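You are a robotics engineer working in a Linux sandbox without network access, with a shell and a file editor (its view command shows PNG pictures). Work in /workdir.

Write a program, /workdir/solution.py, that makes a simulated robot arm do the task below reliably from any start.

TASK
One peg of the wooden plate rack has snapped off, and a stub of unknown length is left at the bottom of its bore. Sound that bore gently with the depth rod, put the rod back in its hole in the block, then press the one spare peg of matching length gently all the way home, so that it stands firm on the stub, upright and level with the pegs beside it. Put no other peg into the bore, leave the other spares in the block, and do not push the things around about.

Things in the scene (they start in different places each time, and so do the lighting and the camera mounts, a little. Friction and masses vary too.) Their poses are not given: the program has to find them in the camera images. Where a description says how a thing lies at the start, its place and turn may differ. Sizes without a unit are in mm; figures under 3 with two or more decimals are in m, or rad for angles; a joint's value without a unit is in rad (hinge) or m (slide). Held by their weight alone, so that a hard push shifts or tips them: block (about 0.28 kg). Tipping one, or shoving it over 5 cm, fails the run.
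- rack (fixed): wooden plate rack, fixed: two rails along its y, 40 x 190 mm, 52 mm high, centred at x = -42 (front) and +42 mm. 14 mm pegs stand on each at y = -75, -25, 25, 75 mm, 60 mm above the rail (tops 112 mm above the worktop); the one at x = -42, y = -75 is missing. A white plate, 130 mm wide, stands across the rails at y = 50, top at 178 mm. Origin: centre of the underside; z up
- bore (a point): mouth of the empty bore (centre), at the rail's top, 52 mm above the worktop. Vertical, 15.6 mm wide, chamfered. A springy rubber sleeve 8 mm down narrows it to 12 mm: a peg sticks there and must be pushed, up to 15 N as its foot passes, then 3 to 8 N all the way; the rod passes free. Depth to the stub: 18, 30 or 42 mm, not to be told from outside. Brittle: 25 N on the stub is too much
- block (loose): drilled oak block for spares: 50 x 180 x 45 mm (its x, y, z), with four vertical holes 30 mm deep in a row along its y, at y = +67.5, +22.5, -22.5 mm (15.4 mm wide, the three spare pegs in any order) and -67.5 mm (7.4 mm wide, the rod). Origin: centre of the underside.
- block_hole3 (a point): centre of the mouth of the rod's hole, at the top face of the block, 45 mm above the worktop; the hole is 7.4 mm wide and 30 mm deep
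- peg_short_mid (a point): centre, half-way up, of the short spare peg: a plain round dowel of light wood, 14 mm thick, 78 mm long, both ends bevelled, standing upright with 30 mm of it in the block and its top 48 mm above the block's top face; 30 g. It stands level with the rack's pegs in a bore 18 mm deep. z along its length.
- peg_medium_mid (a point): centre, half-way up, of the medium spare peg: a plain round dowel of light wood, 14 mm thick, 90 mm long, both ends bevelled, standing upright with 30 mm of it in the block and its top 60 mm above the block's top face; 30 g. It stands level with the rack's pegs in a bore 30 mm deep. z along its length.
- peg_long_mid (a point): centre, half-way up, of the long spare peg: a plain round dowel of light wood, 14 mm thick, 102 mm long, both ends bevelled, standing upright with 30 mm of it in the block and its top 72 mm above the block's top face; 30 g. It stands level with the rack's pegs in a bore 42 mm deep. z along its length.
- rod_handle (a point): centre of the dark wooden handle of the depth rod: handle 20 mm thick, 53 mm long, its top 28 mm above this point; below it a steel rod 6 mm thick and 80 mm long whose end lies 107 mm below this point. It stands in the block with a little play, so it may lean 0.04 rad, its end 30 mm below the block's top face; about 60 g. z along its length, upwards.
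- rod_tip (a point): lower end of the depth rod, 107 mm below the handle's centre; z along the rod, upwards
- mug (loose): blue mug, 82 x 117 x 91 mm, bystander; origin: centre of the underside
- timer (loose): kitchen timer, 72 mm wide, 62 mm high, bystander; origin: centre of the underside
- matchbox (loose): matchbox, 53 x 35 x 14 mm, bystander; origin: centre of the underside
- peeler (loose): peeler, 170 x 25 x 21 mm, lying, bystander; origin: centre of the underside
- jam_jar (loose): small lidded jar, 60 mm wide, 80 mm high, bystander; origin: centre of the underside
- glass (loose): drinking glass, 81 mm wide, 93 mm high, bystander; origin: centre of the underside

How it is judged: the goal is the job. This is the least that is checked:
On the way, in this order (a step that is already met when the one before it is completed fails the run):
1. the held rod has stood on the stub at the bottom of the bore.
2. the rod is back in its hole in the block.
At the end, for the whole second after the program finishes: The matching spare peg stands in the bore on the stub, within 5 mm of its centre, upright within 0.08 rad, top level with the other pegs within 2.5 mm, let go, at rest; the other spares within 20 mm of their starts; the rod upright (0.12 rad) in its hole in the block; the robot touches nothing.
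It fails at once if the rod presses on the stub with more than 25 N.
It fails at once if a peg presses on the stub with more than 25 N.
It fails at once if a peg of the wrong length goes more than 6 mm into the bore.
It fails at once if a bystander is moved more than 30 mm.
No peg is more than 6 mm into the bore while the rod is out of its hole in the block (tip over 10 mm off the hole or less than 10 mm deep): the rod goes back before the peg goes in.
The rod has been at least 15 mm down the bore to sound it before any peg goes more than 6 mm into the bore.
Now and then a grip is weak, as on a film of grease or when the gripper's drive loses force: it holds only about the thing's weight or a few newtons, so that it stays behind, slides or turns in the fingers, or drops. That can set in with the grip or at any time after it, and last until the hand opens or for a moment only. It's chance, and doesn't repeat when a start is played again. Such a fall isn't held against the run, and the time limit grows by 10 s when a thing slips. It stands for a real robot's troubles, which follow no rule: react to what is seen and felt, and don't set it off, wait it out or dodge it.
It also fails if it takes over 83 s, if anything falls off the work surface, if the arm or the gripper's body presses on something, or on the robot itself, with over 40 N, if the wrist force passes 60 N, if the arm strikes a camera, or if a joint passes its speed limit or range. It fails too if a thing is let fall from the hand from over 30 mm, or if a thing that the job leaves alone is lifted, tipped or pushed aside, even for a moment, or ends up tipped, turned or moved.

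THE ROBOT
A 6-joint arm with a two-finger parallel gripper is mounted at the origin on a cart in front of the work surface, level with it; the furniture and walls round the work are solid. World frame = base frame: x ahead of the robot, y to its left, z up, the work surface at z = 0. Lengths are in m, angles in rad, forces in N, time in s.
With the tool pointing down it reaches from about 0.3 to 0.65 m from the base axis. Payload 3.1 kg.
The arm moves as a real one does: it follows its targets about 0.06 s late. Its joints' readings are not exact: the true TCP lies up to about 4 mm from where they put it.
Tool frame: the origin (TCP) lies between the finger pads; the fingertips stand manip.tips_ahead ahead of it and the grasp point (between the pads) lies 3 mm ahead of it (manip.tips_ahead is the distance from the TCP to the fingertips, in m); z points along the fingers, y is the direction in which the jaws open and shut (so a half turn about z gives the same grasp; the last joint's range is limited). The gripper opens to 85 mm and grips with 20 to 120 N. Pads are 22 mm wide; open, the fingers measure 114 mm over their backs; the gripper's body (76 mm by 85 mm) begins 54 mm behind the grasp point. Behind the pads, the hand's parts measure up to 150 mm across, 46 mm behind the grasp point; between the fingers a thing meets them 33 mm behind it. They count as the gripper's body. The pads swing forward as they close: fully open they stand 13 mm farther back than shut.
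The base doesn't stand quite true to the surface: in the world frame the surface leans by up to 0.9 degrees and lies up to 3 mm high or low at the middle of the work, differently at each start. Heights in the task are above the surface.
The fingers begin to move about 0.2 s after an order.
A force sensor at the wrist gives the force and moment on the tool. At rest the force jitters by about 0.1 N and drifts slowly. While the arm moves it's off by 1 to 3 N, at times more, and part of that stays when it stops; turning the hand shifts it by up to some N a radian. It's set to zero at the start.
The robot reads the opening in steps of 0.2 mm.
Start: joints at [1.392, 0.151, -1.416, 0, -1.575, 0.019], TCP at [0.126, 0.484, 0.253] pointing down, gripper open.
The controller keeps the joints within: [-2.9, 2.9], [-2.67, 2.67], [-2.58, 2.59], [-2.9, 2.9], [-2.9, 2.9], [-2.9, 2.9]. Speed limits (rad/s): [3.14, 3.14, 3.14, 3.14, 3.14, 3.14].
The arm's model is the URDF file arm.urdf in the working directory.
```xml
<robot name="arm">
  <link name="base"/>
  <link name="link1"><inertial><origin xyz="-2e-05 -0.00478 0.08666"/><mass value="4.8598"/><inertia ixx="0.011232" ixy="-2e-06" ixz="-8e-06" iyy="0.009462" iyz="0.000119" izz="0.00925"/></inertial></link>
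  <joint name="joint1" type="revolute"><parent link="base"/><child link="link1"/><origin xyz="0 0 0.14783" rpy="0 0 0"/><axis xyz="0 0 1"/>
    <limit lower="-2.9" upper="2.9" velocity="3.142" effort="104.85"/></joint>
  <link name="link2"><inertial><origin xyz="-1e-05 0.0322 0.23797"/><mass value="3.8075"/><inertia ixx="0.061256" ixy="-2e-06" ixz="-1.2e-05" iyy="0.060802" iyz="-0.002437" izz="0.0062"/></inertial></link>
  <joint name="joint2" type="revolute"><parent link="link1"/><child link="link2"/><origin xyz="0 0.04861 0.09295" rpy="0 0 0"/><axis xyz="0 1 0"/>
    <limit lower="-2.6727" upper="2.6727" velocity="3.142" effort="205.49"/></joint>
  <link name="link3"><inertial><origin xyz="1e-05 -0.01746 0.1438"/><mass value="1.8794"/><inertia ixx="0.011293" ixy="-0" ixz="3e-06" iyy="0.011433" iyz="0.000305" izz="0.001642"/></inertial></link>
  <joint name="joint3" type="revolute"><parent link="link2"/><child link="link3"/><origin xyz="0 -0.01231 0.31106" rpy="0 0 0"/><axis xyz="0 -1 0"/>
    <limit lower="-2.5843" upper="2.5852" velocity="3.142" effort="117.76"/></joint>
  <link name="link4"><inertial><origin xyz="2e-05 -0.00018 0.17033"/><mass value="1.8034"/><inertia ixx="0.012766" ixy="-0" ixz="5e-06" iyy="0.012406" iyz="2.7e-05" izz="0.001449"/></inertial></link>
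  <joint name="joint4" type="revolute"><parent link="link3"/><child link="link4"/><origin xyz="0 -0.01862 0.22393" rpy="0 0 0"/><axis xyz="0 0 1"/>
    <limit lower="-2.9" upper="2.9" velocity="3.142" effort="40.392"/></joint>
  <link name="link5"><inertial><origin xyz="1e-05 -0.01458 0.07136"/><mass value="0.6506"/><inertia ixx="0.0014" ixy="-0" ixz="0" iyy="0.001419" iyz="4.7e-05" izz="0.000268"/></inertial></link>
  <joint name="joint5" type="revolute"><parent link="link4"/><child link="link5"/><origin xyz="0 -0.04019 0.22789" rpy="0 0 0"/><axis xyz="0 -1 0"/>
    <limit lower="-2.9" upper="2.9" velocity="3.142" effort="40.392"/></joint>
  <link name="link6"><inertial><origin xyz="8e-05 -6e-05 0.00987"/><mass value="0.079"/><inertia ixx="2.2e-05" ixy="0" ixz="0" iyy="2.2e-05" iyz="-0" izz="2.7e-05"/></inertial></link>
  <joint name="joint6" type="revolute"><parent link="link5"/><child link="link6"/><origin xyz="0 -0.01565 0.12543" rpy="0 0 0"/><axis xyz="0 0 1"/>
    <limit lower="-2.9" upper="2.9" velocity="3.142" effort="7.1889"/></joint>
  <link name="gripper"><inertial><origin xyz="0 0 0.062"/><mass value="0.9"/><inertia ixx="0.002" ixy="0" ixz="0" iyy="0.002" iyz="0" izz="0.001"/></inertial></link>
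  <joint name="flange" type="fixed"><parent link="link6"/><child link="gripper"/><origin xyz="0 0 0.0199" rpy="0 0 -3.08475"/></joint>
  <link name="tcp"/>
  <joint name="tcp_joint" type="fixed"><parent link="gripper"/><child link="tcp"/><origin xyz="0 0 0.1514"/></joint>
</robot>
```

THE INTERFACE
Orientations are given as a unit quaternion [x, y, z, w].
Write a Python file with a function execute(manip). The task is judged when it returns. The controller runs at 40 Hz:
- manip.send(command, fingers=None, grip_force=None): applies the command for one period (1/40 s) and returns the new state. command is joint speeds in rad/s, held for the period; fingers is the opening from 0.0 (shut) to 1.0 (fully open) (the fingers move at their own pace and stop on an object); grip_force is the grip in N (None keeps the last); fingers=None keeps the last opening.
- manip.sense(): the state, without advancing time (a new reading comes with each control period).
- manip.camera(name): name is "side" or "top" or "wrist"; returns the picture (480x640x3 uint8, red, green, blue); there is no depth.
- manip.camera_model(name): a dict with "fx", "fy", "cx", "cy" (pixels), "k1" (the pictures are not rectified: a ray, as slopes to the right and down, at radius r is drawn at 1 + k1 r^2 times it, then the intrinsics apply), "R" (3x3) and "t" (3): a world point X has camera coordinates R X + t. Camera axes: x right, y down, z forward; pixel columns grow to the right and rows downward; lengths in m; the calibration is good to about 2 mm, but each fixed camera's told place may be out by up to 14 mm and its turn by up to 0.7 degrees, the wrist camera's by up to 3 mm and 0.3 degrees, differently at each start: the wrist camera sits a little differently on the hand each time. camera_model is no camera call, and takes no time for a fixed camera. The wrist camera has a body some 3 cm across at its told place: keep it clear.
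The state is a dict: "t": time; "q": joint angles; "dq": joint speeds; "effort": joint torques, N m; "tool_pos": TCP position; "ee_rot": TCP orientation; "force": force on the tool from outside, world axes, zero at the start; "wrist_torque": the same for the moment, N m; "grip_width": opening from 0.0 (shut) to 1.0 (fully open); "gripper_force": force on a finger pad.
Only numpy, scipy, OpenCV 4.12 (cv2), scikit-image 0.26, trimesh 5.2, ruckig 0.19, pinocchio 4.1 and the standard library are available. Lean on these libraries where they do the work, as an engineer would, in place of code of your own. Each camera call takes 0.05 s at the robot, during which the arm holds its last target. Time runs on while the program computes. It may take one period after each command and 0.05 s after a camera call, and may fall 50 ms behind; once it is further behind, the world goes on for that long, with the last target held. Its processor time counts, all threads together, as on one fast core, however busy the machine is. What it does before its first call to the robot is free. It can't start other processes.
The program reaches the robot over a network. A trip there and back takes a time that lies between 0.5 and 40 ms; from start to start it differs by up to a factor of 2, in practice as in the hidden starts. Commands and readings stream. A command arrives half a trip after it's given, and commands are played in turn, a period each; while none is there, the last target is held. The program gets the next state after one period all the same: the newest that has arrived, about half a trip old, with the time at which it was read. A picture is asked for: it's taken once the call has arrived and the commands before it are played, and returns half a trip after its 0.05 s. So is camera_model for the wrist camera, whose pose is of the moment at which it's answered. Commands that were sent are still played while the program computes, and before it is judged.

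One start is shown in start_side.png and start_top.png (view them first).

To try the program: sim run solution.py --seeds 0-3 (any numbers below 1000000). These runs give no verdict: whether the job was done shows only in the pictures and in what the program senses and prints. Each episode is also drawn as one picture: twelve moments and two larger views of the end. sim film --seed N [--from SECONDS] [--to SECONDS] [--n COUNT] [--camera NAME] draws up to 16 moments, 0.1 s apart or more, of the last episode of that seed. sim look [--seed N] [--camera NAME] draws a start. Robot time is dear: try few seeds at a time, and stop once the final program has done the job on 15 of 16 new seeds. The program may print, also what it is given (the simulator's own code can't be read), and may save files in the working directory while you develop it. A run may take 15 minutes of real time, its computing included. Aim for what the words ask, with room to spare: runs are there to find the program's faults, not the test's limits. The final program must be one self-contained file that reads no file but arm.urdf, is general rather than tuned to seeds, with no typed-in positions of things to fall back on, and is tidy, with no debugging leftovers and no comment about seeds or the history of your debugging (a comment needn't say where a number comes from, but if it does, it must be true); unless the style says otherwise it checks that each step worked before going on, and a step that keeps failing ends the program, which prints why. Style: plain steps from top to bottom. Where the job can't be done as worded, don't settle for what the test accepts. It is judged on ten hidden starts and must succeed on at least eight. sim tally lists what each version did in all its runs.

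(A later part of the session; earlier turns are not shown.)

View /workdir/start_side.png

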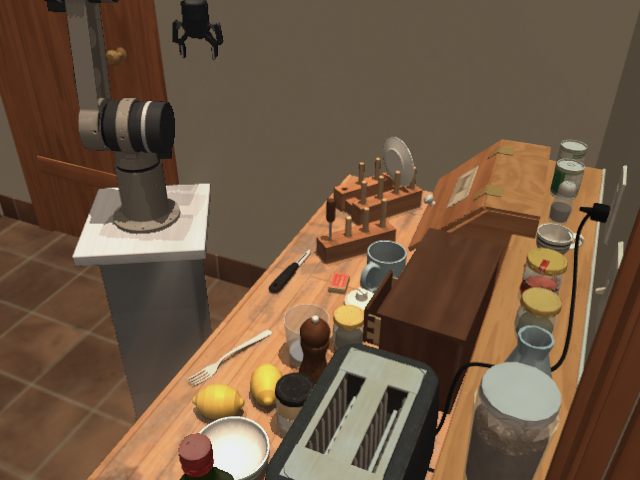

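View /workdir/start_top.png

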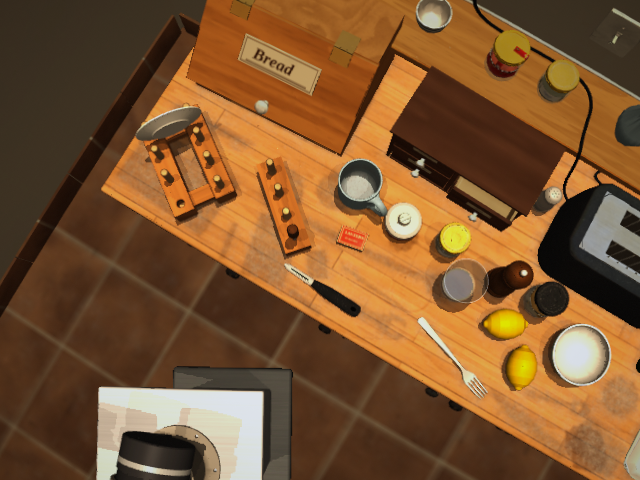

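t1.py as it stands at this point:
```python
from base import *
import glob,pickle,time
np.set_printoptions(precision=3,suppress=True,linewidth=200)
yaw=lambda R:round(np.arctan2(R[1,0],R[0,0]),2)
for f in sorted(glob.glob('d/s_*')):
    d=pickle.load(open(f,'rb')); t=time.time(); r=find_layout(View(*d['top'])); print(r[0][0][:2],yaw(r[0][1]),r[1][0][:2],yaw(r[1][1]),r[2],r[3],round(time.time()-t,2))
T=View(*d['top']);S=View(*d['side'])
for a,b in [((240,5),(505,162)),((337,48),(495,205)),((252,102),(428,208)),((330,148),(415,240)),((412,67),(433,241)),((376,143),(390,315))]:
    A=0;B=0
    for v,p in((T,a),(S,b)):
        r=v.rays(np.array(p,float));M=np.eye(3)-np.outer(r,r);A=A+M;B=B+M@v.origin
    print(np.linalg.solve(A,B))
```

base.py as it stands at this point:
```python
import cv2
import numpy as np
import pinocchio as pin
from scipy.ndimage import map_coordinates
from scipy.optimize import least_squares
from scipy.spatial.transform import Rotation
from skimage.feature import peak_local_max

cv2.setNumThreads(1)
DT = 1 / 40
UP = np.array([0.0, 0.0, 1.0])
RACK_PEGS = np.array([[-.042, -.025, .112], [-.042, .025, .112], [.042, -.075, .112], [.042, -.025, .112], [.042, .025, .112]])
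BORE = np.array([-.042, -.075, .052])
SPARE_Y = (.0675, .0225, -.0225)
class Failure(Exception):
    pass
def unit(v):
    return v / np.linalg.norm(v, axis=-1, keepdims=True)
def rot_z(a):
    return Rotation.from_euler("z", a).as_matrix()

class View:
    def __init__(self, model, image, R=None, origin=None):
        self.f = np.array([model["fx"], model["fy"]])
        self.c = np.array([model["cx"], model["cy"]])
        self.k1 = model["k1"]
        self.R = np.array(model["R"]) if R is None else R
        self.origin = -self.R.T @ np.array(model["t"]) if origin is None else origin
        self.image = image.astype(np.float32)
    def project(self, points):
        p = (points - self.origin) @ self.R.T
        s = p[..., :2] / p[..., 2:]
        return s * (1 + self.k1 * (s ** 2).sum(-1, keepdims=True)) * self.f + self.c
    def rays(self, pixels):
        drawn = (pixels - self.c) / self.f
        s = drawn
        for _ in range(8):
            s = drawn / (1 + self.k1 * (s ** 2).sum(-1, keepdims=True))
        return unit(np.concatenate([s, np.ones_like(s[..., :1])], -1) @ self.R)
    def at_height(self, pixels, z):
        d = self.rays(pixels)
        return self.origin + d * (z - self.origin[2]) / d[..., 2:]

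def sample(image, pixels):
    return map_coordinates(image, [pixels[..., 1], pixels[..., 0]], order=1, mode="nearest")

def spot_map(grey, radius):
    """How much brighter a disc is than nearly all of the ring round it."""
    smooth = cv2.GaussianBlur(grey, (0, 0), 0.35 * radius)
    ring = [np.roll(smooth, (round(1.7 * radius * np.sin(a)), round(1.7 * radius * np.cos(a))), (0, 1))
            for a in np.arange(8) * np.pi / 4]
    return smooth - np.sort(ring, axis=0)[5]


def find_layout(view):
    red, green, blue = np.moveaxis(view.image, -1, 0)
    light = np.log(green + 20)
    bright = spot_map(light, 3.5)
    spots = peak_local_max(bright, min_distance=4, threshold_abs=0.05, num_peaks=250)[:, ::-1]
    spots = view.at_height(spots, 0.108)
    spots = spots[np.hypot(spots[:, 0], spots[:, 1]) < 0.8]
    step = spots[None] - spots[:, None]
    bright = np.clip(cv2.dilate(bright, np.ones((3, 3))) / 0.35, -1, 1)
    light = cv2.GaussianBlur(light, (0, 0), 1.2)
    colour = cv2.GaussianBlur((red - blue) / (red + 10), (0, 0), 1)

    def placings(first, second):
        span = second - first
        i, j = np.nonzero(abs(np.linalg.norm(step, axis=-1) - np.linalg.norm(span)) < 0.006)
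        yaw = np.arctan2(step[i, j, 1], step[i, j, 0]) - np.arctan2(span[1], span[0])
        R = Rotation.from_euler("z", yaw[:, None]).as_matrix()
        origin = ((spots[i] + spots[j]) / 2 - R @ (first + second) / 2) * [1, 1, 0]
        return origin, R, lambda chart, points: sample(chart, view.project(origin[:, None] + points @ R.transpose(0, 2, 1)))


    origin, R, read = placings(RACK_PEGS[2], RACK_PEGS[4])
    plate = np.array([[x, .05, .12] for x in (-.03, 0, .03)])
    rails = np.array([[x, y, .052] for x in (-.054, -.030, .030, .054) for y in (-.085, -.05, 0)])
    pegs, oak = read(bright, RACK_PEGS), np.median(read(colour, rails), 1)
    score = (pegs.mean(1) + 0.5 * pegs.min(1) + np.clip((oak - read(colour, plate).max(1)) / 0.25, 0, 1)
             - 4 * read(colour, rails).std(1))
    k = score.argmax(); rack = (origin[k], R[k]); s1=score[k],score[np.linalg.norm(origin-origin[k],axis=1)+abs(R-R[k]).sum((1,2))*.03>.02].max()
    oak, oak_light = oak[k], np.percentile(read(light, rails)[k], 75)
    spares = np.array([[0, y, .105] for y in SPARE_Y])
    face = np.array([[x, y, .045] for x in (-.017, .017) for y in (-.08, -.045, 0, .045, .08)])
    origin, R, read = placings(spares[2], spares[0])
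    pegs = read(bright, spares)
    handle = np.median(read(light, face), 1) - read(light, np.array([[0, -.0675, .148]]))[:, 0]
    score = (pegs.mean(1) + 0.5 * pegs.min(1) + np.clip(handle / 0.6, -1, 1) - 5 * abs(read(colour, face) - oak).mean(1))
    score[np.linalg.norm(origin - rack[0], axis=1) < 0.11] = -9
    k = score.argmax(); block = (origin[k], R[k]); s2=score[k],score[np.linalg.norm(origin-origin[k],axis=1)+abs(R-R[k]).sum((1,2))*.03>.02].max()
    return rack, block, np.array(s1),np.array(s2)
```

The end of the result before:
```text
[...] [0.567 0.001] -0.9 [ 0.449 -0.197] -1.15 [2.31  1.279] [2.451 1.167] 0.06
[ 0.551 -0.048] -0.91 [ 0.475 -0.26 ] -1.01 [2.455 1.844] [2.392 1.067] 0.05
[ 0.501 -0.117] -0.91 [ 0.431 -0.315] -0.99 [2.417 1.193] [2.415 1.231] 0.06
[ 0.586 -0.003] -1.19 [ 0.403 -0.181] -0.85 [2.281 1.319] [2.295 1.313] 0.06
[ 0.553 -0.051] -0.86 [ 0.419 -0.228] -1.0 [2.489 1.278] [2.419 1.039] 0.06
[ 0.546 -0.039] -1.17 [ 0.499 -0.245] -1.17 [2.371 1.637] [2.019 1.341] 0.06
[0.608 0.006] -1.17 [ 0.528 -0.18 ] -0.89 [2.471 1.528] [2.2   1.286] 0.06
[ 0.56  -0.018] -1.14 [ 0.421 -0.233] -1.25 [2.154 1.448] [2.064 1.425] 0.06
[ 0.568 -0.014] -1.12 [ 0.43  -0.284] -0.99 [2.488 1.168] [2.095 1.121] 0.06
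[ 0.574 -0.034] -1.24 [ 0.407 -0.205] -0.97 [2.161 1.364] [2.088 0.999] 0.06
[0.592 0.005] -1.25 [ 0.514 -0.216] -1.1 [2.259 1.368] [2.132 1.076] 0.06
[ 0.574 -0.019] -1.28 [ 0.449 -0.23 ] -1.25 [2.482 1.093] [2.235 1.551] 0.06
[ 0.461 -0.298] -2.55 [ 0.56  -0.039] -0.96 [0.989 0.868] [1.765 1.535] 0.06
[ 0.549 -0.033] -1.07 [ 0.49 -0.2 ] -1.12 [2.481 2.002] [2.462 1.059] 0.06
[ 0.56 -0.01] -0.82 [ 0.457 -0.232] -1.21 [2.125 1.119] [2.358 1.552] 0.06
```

```bash
cd /workdir; cat > t2.py <<'E'
from base import *
import glob,pickle,time
np.set_printoptions(precision=3,suppress=True,linewidth=200)
d=pickle.load(open(sorted(glob.glob('d/s_*'))[21],'rb'));v=View(*d['top'])
b=spot_map(np.log(v.image[...,1]+20),3.5)
sp=peak_local_max(b, min_distance=4, threshold_abs=0.05, num_peaks=2500)[:, ::-1]
print(len(sp))
for i,p in enumerate(sp):
    if 130<p[0]<225 and 130<p[1]<220: print(i,p,b[p[1],p[0]],v.at_height(p,.108))
E
python t2.py
```

```text
508
20 [148 152] 0.57968044 [0.614 0.059 0.108]
23 [132 144] 0.538641 [0.629 0.091 0.108]
29 [205 204] 0.46167517 [ 0.517 -0.053  0.108]
48 [187 144] 0.36456108 [ 0.63  -0.014  0.108]
50 [193 169] 0.3610649 [ 0.582 -0.028  0.108]
53 [151 181] 0.3319707 [0.558 0.05  0.108]
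58 [159 154] 0.32213974 [0.61  0.038 0.108]
64 [205 191] 0.30310726 [ 0.541 -0.052  0.108]
67 [179 151] 0.2925458 [0.616 0.    0.108]
68 [135 154] 0.28150034 [0.61  0.084 0.108]
70 [142 144] 0.2813115 [0.629 0.072 0.108]
72 [216 200] 0.280025 [ 0.524 -0.073  0.108]
87 [190 157] 0.23660088 [ 0.605 -0.021  0.108]
88 [196 207] 0.23524952 [ 0.511 -0.037  0.108]
93 [153 192] 0.2317729 [0.537 0.045 0.108]
99 [147 168] 0.22239065 [0.583 0.059 0.108]
111 [196 181] 0.20647907 [ 0.56  -0.035  0.108]
122 [168 180] 0.18893671 [0.561 0.018 0.108]
127 [168 211] 0.18318272 [0.502 0.015 0.108]
135 [170 156] 0.18004322 [0.607 0.017 0.108]
188 [160 132] 0.14372015 [0.653 0.039 0.108]
211 [175 214] 0.12755346 [0.497 0.002 0.108]
238 [209 171] 0.116354465 [ 0.579 -0.058  0.108]
255 [183 210] 0.10571098 [ 0.504 -0.013  0.108]
257 [201 142] 0.104973316 [ 0.634 -0.04   0.108]
271 [134 216] 0.09574604 [0.491 0.078 0.108]
277 [139 165] 0.09391403 [0.588 0.075 0.108]
287 [210 145] 0.08892536 [ 0.629 -0.058  0.108]
289 [141 184] 0.08874321 [0.552 0.069 0.108]
390 [144 212] 0.06657839 [0.499 0.06  0.108]
410 [195 196] 0.062782764 [ 0.531 -0.034  0.108]
417 [206 161] 0.061164856 [ 0.598 -0.051  0.108]
441 [164 143] 0.057273388 [0.632 0.03  0.108]
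443 [177 139] 0.05700779 [0.64  0.005 0.108]
476 [190 198] 0.05337715 [ 0.527 -0.025  0.108]
482 [181 183] 0.052684307 [ 0.555 -0.007  0.108]
```

```bash
cd /workdir; sed -i 's/bright = spot_map(light, 3.5)/bright = spot_map(light + 0.7 * np.log((blue + 20) \/ (red + 20)), 3.5)/; s/(3, 3))) \/ 0.35/(3, 3))) \/ 0.5/' base.py; python t1.py | head -24
```

```text
[ 0.555 -0.016] -0.84 [ 0.435 -0.241] -1.29 [2.428 1.427] [2.477 1.466] 0.07
[ 0.583 -0.03 ] -1.15 [ 0.449 -0.24 ] -0.88 [2.451 1.578] [2.436 1.123] 0.06
[0.563 0.02 ] -1.22 [ 0.39  -0.262] -1.19 [2.476 1.355] [2.477 1.112] 0.05
[ 0.572 -0.009] -1.02 [ 0.452 -0.309] -0.91 [2.49  1.281] [2.366 1.107] 0.06
[ 0.59  -0.027] -1.11 [ 0.431 -0.235] -1.21 [2.448 1.647] [2.438 1.268] 0.06
[ 0.566 -0.02 ] -1.17 [ 0.418 -0.305] -1.01 [2.492 1.836] [2.488 1.579] 0.06
[ 0.565 -0.021] -0.96 [ 0.461 -0.212] -1.32 [2.463 1.708] [2.425 1.061] 0.06
[ 0.563 -0.022] -1.18 [ 0.443 -0.225] -0.91 [2.492 1.774] [2.407 1.047] 0.06
[ 0.566 -0.014] -1.29 [ 0.407 -0.24 ] -1.02 [2.237 1.284] [2.418 1.379] 0.06
[0.567 0.001] -0.9 [ 0.449 -0.198] -1.16 [2.494 1.105] [2.466 1.099] 0.06
[ 0.552 -0.049] -0.92 [ 0.474 -0.26 ] -1.0 [2.455 1.979] [2.371 1.082] 0.06
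[ 0.501 -0.117] -0.91 [ 0.431 -0.315] -0.99 [2.461 1.116] [2.486 1.168] 0.06
[ 0.589 -0.004] -1.22 [ 0.403 -0.18 ] -0.84 [2.489 1.419] [2.49  1.488] 0.06
[ 0.553 -0.05 ] -0.86 [ 0.418 -0.228] -0.99 [2.49  0.953] [2.385 1.067] 0.06
[ 0.546 -0.039] -1.17 [ 0.499 -0.245] -1.17 [2.469 1.738] [2.424 1.056] 0.06
[0.61  0.005] -1.19 [ 0.528 -0.181] -0.9 [2.487 1.132] [2.292 1.335] 0.06
[ 0.559 -0.018] -1.13 [ 0.421 -0.233] -1.25 [2.449 1.537] [2.435 1.547] 0.06
[ 0.568 -0.014] -1.12 [ 0.43  -0.284] -0.99 [2.488 1.297] [2.116 1.142] 0.06
[ 0.576 -0.035] -1.25 [ 0.407 -0.205] -0.98 [2.483 1.248] [2.494 1.311] 0.06
[0.593 0.004] -1.27 [ 0.513 -0.216] -1.09 [2.459 0.946] [2.483 1.241] 0.06
[ 0.576 -0.018] -1.31 [ 0.449 -0.23 ] -1.21 [2.49  1.069] [2.129 1.557] 0.06
[0.601 0.01 ] -1.28 [ 0.455 -0.226] -0.83 [2.483 1.427] [2.336 1.386] 0.06
[ 0.549 -0.033] -1.07 [ 0.49 -0.2 ] -1.12 [2.481 2.002] [2.462 0.925] 0.06
[ 0.559 -0.01 ] -0.81 [ 0.457 -0.232] -1.21 [2.195 0.874] [2.36  1.481] 0.06
```

```bash
cd /workdir; cat >> base.py <<'E'

def hand_rotation(yaw, tilt=0.0):
    """Fingers down, camera side towards `yaw`, the hand's body leaning that way by `tilt`."""
    return rot_z(yaw) @ Rotation.from_euler("y", tilt).as_matrix() @ np.diag([1.0, -1.0, -1.0])
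def heading(R):
    return np.arctan2(R[1, 1], R[0, 1])

class Arm:
    def __init__(self, manip):
        self.model = pin.buildModelFromUrdf("arm.urdf")
        self.data = self.model.createData()
        self.frame = self.model.getFrameId("tcp")
        self.manip = manip
        self.state = manip.sense()
        self.q = np.array(self.state["q"])
        self.pos, self.rot = self.forward(self.q)
        self.log=[]
    def forward(self, q):
        pin.framesForwardKinematics(self.model, self.data, q)
        pose = self.data.oMf[self.frame]
        return pose.translation.copy(), pose.rotation.copy()
    def inverse(self, pos, rot, rounds):
        q = self.q
        for _ in range(rounds):
            p, r = self.forward(q)
            J = pin.computeFrameJacobian(self.model, self.data, q, self.frame, pin.LOCAL_WORLD_ALIGNED)
            dq = np.linalg.solve(J.T @ J + 1e-6 * np.eye(6), J.T @ np.r_[pos - p, pin.log3(rot @ r.T)])
            q = q + dq * min(1.0, 0.3 / (abs(dq).max() + 1e-12))
        return q
    def send(self, q, **fingers):
        speed = np.clip((q - self.q) / DT, -2.5, 2.5)
        self.q = self.q + speed * DT
        self.pos, self.rot = self.forward(self.q)
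        self.state = self.manip.send(speed, **fingers)
        self.log.append((self.q, self.pos, self.state))
    def wait(self, seconds, **fingers):
        for _ in range(round(seconds / DT)):
            self.send(self.q, **fingers)
    def swing(self, pos, rot):
        start, goal = self.q, self.inverse(pos, rot, 30)
        for s in smooth_steps(max(1.0, 1.875 * abs(goal - start).max() / 1.5)):
            self.send(start + s * (goal - start))
    def move(self, pos, rot=None, speed=0.25, accel=0.8):
        p0, r0 = self.pos, self.rot
        turn = np.zeros(3) if rot is None else pin.log3(rot @ r0.T)
        length = max(np.linalg.norm(pos - p0), 0.2 * np.linalg.norm(turn))
        for s in smooth_steps(max(1.875 * length / speed, np.sqrt(5.8 * length / accel), 0.15)):
            self.send(self.inverse(p0 + s * (pos - p0), pin.exp3(s * turn) @ r0, 2))
def smooth_steps(seconds):
    s = np.linspace(0, 1, int(np.ceil(seconds / DT)) + 1)[1:]
    return s ** 3 * (10 - 15 * s + 6 * s * s)
E
cat > p2b.py <<'E'
import pickle,time
def execute(m):
    a=Arm(m); rack,block,_,_=find_layout(View(m.camera_model('top'),m.camera('top')))
    shots=[]
    def shot(n):
        a.wait(.3); c=m.camera_model('wrist'); im=m.camera('wrist'); shots.append((n,c,im,a.state,a.q))
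    R=hand_rotation(heading(rack[1])); b=rack[0]+rack[1]@BORE
    a.swing(b*[1,1,0]+UP*.25,R); shot('r0')
    a.move(b*[1,1,0]+UP*.19+rack[1]@[.02,-.03,0]); shot('r1')
    a.move(b*[1,1,0]+UP*.19,hand_rotation(heading(rack[1])+.8,.2)); shot('r2')
    R=hand_rotation(heading(block[1]))
    a.move(block[0]+block[1]@[0,-.0675,.23],R); shot('b0')
    a.move(block[0]+block[1]@[0.05,-.04,.21],R); shot('b1')
    a.wait(.8,fingers=.4)
    a.move(block[0]+block[1]@[-0.02,-.0675,.19],R); shot('b2')
    a.wait(.6,fingers=0.0);shot('b3')
    a.wait(.4,fingers=.2);shot('b4')
    pickle.dump(dict(shots=shots,rack=rack,block=block,log=a.log),open('d/w_%d.pkl'%time.time_ns(),'wb'))
E
cat base.py p2b.py > p2.py; sim run p2.py --seeds 0,2,11 ; python -c "
import cv2,numpy as np,glob,pickle
D=[pickle.load(open(f,'rb')) for f in sorted(glob.glob('d/w_*'))]
for k,d in enumerate(D):
  ims=[s[2][...,::-1] for s in d['shots']]; ims.append(ims[0]*0)
  cv2.imwrite(f'm{k}.png',np.vstack([np.hstack(ims[i*3:i*3+3]) for i in range(3)]))
"
```

View /workdir/m0.png

```text
seed 0: ran (13.18 s)
  peaks (forces smoothed over 0.04 s; joint_speed as a share of its limit): {'wrist_N': 1.49, 'joint_speed': 0.47}
seed 2: ran (13.39 s)
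  peaks (forces smoothed over 0.04 s; joint_speed as a share of its limit): {'wrist_N': 1.52, 'joint_speed': 0.47}
seed 11: ran (13.58 s)
  peaks (forces smoothed over 0.04 s; joint_speed as a share of its limit): {'wrist_N': 1.56, 'joint_speed': 0.49}
seed 0 drawn, picture: /workdir/pics/film_28_0.png
seed 2 drawn, picture: /workdir/pics/film_28_2.png
seed 11 drawn, picture: /workdir/pics/film_28_11.png
3 run
```

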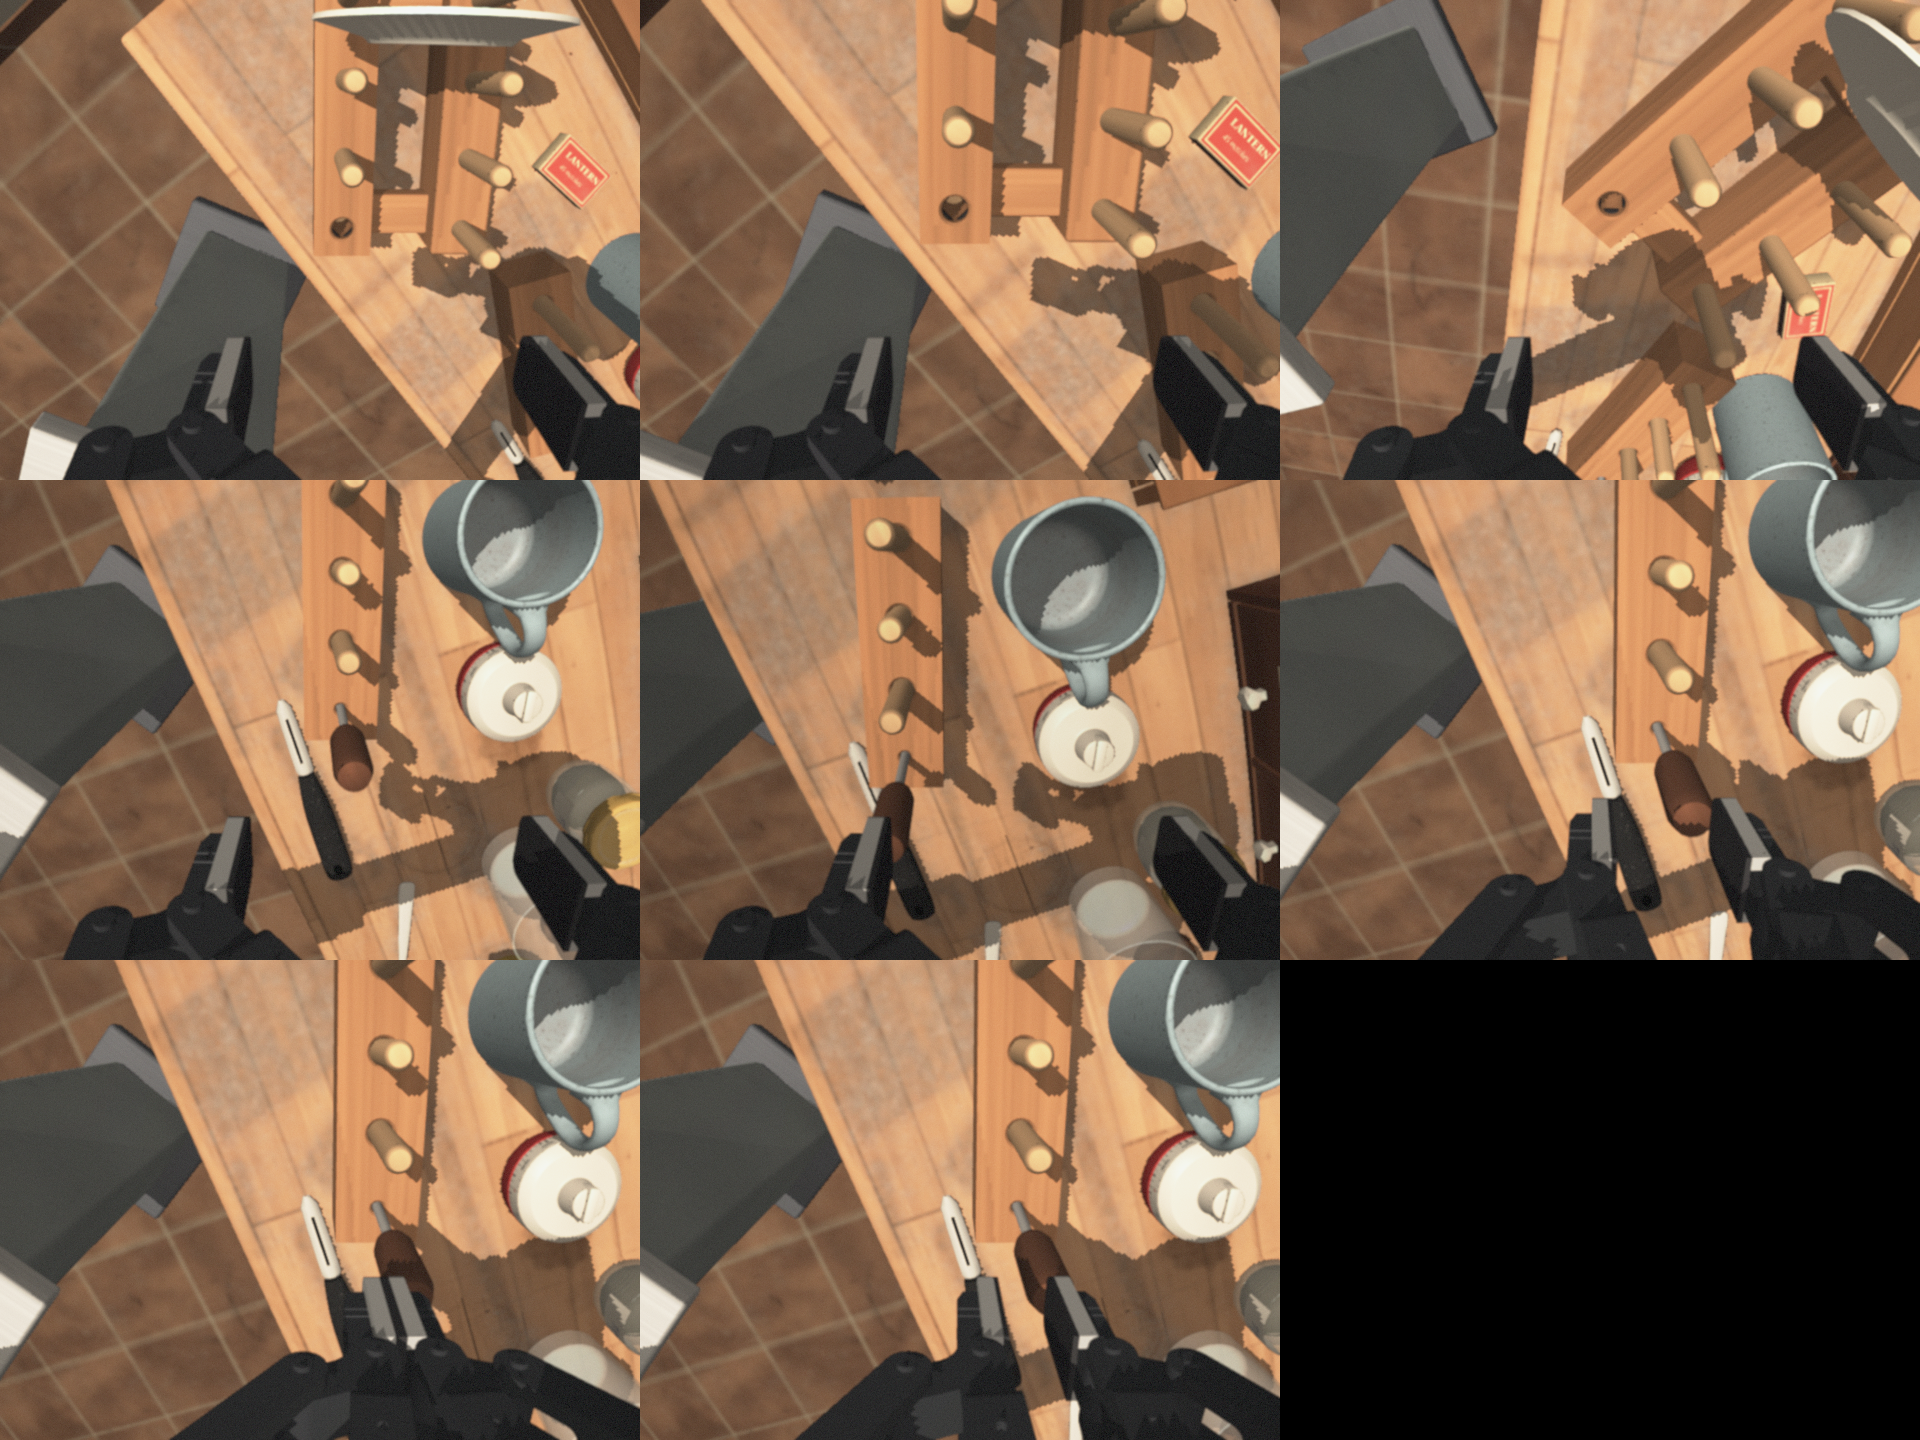

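```bash
cd /workdir; python -c "
import cv2,numpy as np,glob,pickle
D=[pickle.load(open(f,'rb')) for f in sorted(glob.glob('d/w_*'))]
rows=[]
for d in D:
  S=d['shots']; c=lambda i,x,y:cv2.resize(S[i][2][y:y+160,x:x+160,::-1],None,fx=3,fy=3,interpolation=cv2.INTER_CUBIC)
  rows.append(np.hstack([c(1,250,100),c(3,270,130),c(6,320,270),c(0,480,320)]))
cv2.imwrite('m.png',np.vstack(rows))
import matplotlib; matplotlib.use('Agg'); import matplotlib.pyplot as P
L=D[0]['log'];t=[l[2]['t'] for l in L]
f,a=P.subplots(3,1,figsize=(16,12));a[0].plot(t,[l[2]['q']-l[0] for l in L]);a[0].set_ylim(-.01,.01);a[1].plot(t,[1e3*(l[2]['tool_pos']-l[1]) for l in L]);a[1].set_ylim(-4,4);a[2].plot(t,[l[2]['force'] for l in L]);[x.grid() for x in a];P.savefig('g.png')
"
```

View /workdir/m.png

View /workdir/m2.png

```text
Traceback (most recent call last):
  File "<string>", line 9, in <module>
    import matplotlib; matplotlib.use('Agg'); import matplotlib.pyplot as P
    ^^^^^^^^^^^^^^^^^
ModuleNotFoundError: No module named 'matplotlib'
```

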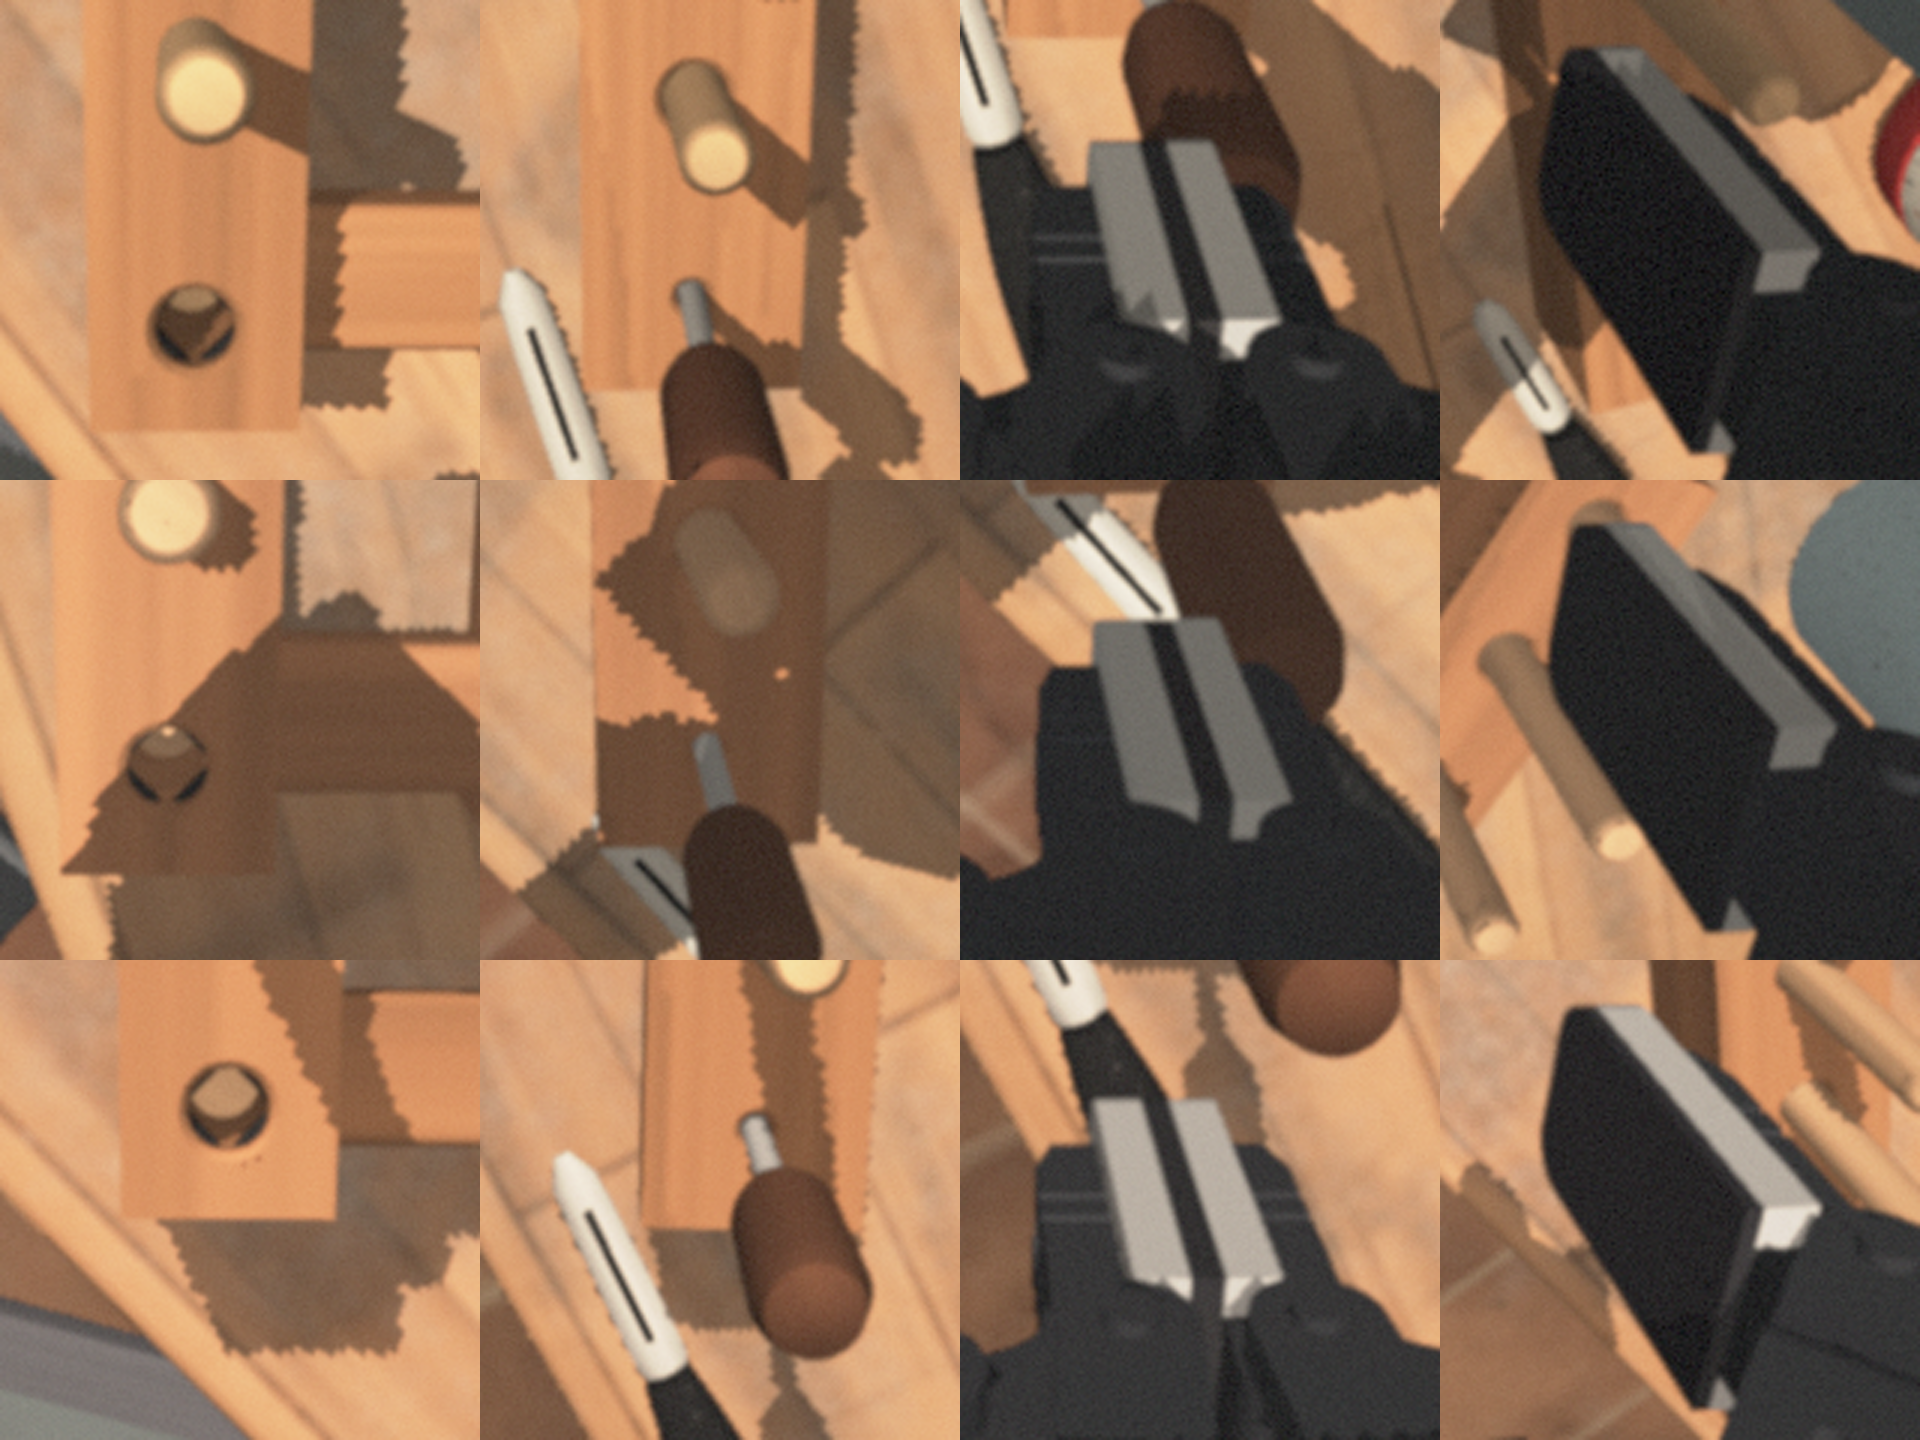

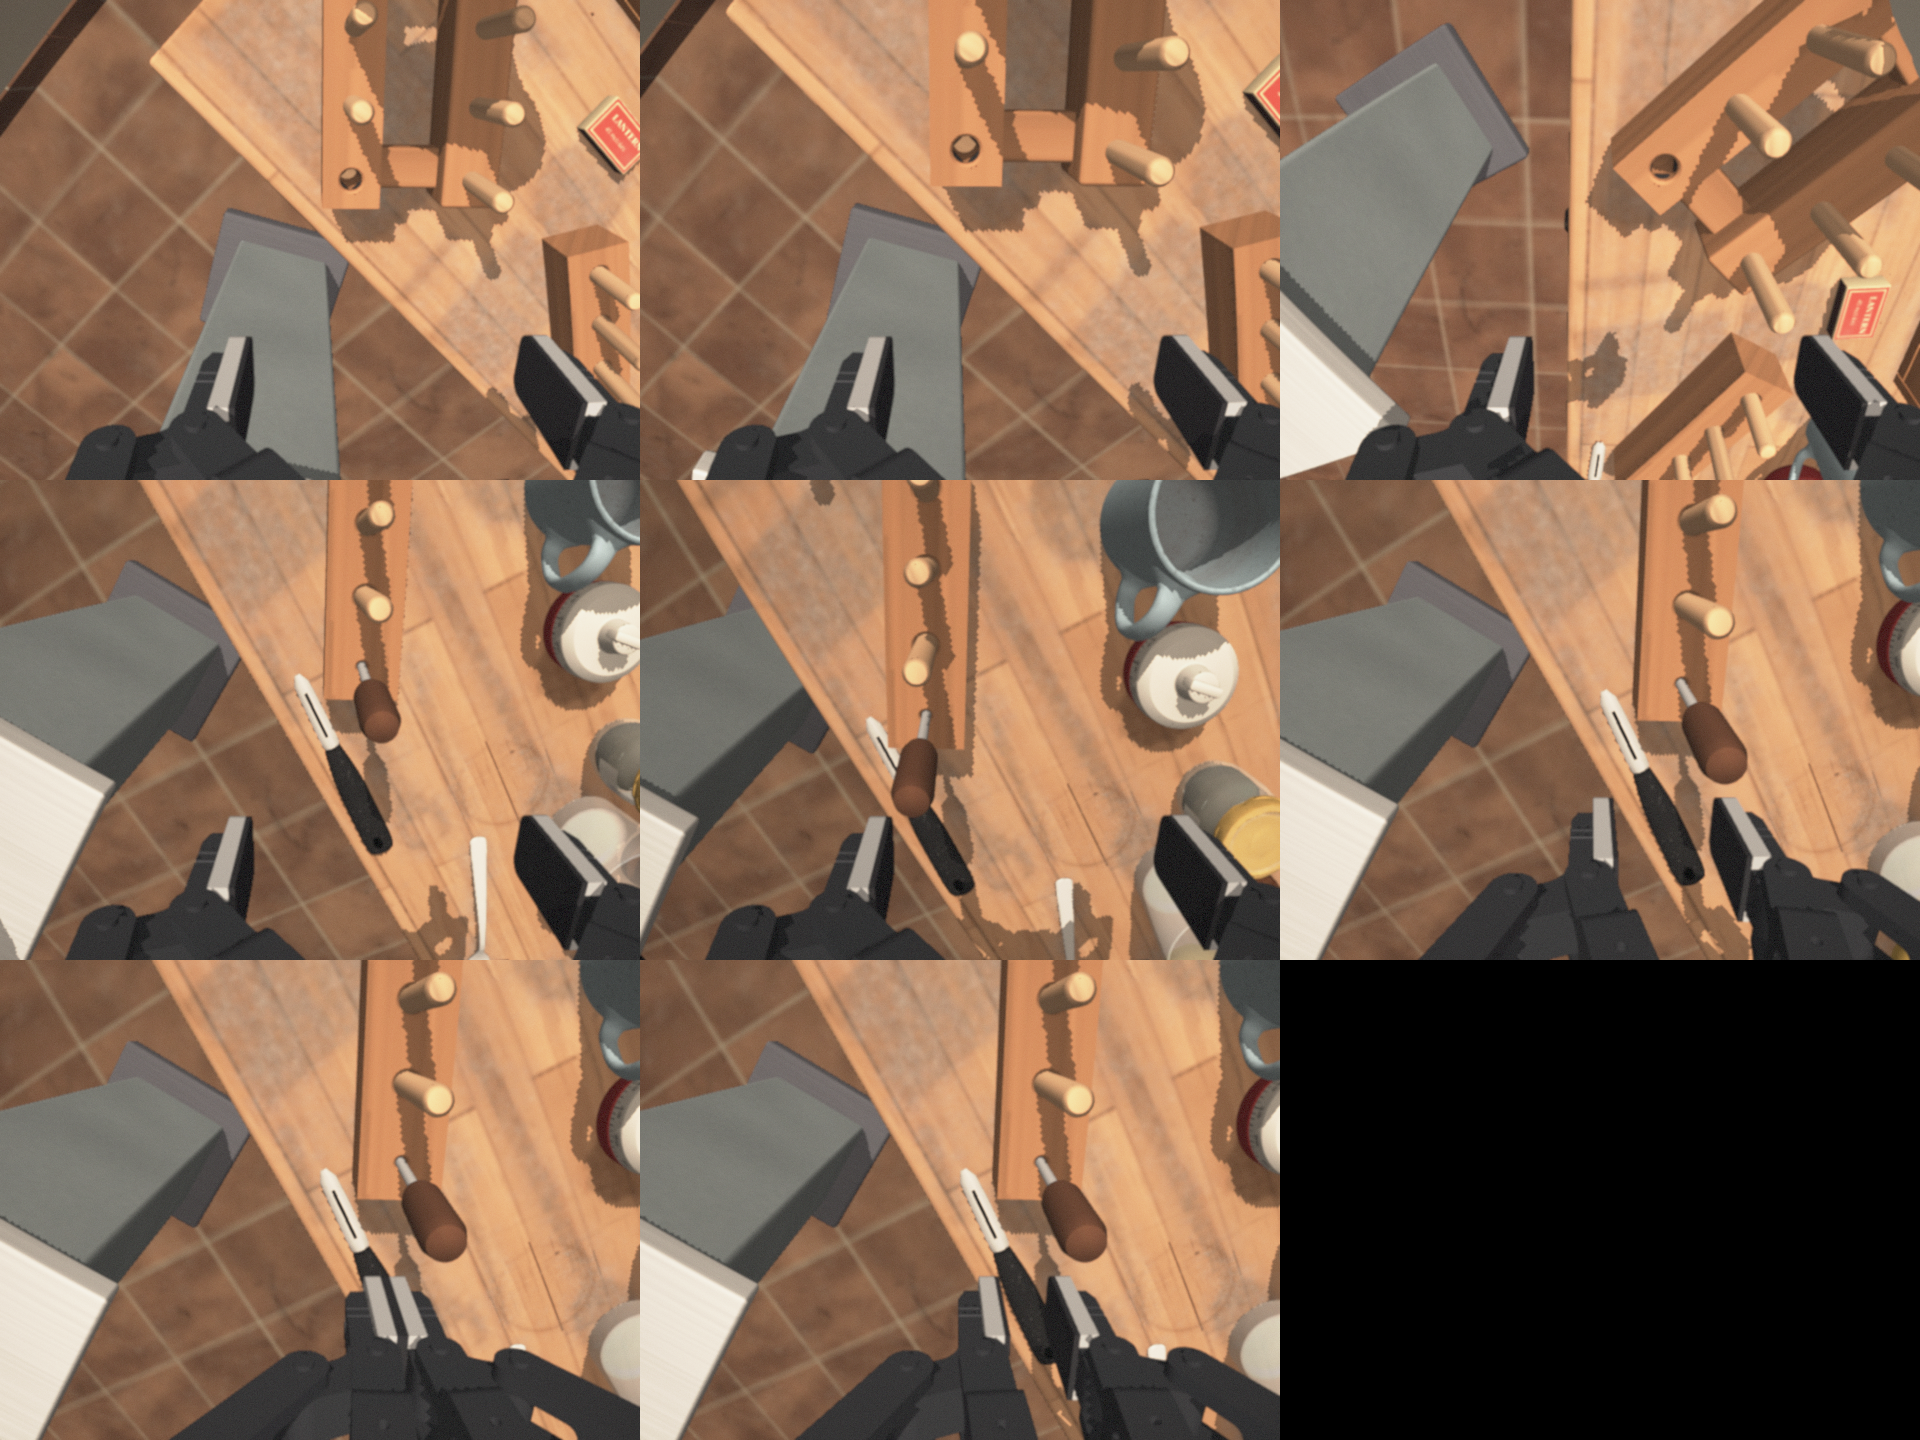

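```bash
cd /workdir; cat > plot.py <<'E'
import cv2,numpy as np
def plot(panels,name='g.png',W=1600,H=300):
    out=[]
    for t,y,lim,title in panels:
        t=np.array(t);y=np.array(y).reshape(len(t),-1);im=np.full((H,W,3),255,np.uint8)
        lo,hi=lim or (y.min(),y.max()+1e-9)
        X=lambda t_:60+(t_-t.min())/(np.ptp(t)+1e-9)*(W-70);Y=lambda v:H-20-(v-lo)/(hi-lo)*(H-30)
        for v in np.linspace(lo,hi,9): cv2.line(im,(60,int(Y(v))),(W,int(Y(v))),(225,)*3);cv2.putText(im,'%.3g'%v,(0,int(Y(v))+4),0,.4,(0,0,0))
        for v in np.linspace(t.min(),t.max(),21): cv2.line(im,(int(X(v)),0),(int(X(v)),H-20),(225,)*3);cv2.putText(im,'%.1f'%v,(int(X(v))-12,H-5),0,.4,(0,0,0))
        for k in range(y.shape[1]): cv2.polylines(im,[np.c_[X(t),np.clip(Y(y[:,k]),-9,H+9)].astype(np.int32)],False,[(0,0,255),(0,160,0),(255,0,0),(0,160,200),(200,0,200),(0,0,0)][k%6])
        cv2.putText(im,title,(70,20),0,.6,(0,0,0));out.append(im)
    cv2.imwrite(name,np.vstack(out))
E
python -c "
import cv2,numpy as np,glob,pickle
from plot import plot
D=[pickle.load(open(f,'rb')) for f in sorted(glob.glob('d/w_*'))]
L=D[0]['log'];t=[l[2]['t'] for l in L]
plot([(t,[l[2]['q']-l[0] for l in L],(-.008,.008),'q'),(t,[1e3*(l[2]['tool_pos']-l[1]) for l in L],(-4,4),'pos'),(t,[l[2]['force'] for l in L],None,'F'),(t,[l[2]['wrist_torque'] for l in L],None,'T')])
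D=[pickle.load(open(f,'rb')) for f in sorted(glob.glob('d/s_*'))]
g=lambda d:d['wrist'][1].astype(np.float32).mean(2)
for d in D:
  o=[]
  for x,y in((195,330),(510,325)):
    r=cv2.matchTemplate(g(d)[y-20:y+110,x-20:x+120],g(D[0])[y:y+90,x:x+100],cv2.TM_CCOEFF_NORMED);o.append(np.array(cv2.minMaxLoc(r)[3])-20)
  print(*o,end=' | ')
"
```

View /workdir/g.png

```text
[0 0] [0 0] | [-1 -2] [-5  1] | [-11  -1] [-11  -2] | [-4 -4] [ 0 -3] | [-1 -2] [ 3 -3] | [ -1 -14] [ -3 -15] | [ -2 -12] [ -8 -13] | [-7 -4] [-5 -5] | [ 0 -1] [-4  0] | [-9 -3] [-15  -5] | [-8 -3] [-7 -2] | [ 0 -4] [ 1 -5] | [-6 -5] [ 0 -5] | [-1 -1] [-1 -1] | [-15  -4] [-10  -4] | [ 1 -3] [ 4 -3] | [-6  2] [-3  3] | [-7 -9] [-1 -7] | [-3  3] [1 4] | [-9 -4] [-10  -3] | [-4 -4] [-1 -4] | [-4 -8] [-2 -8] | [-1 -5] [-5 -5] | [-4  0] [1 1] |
```

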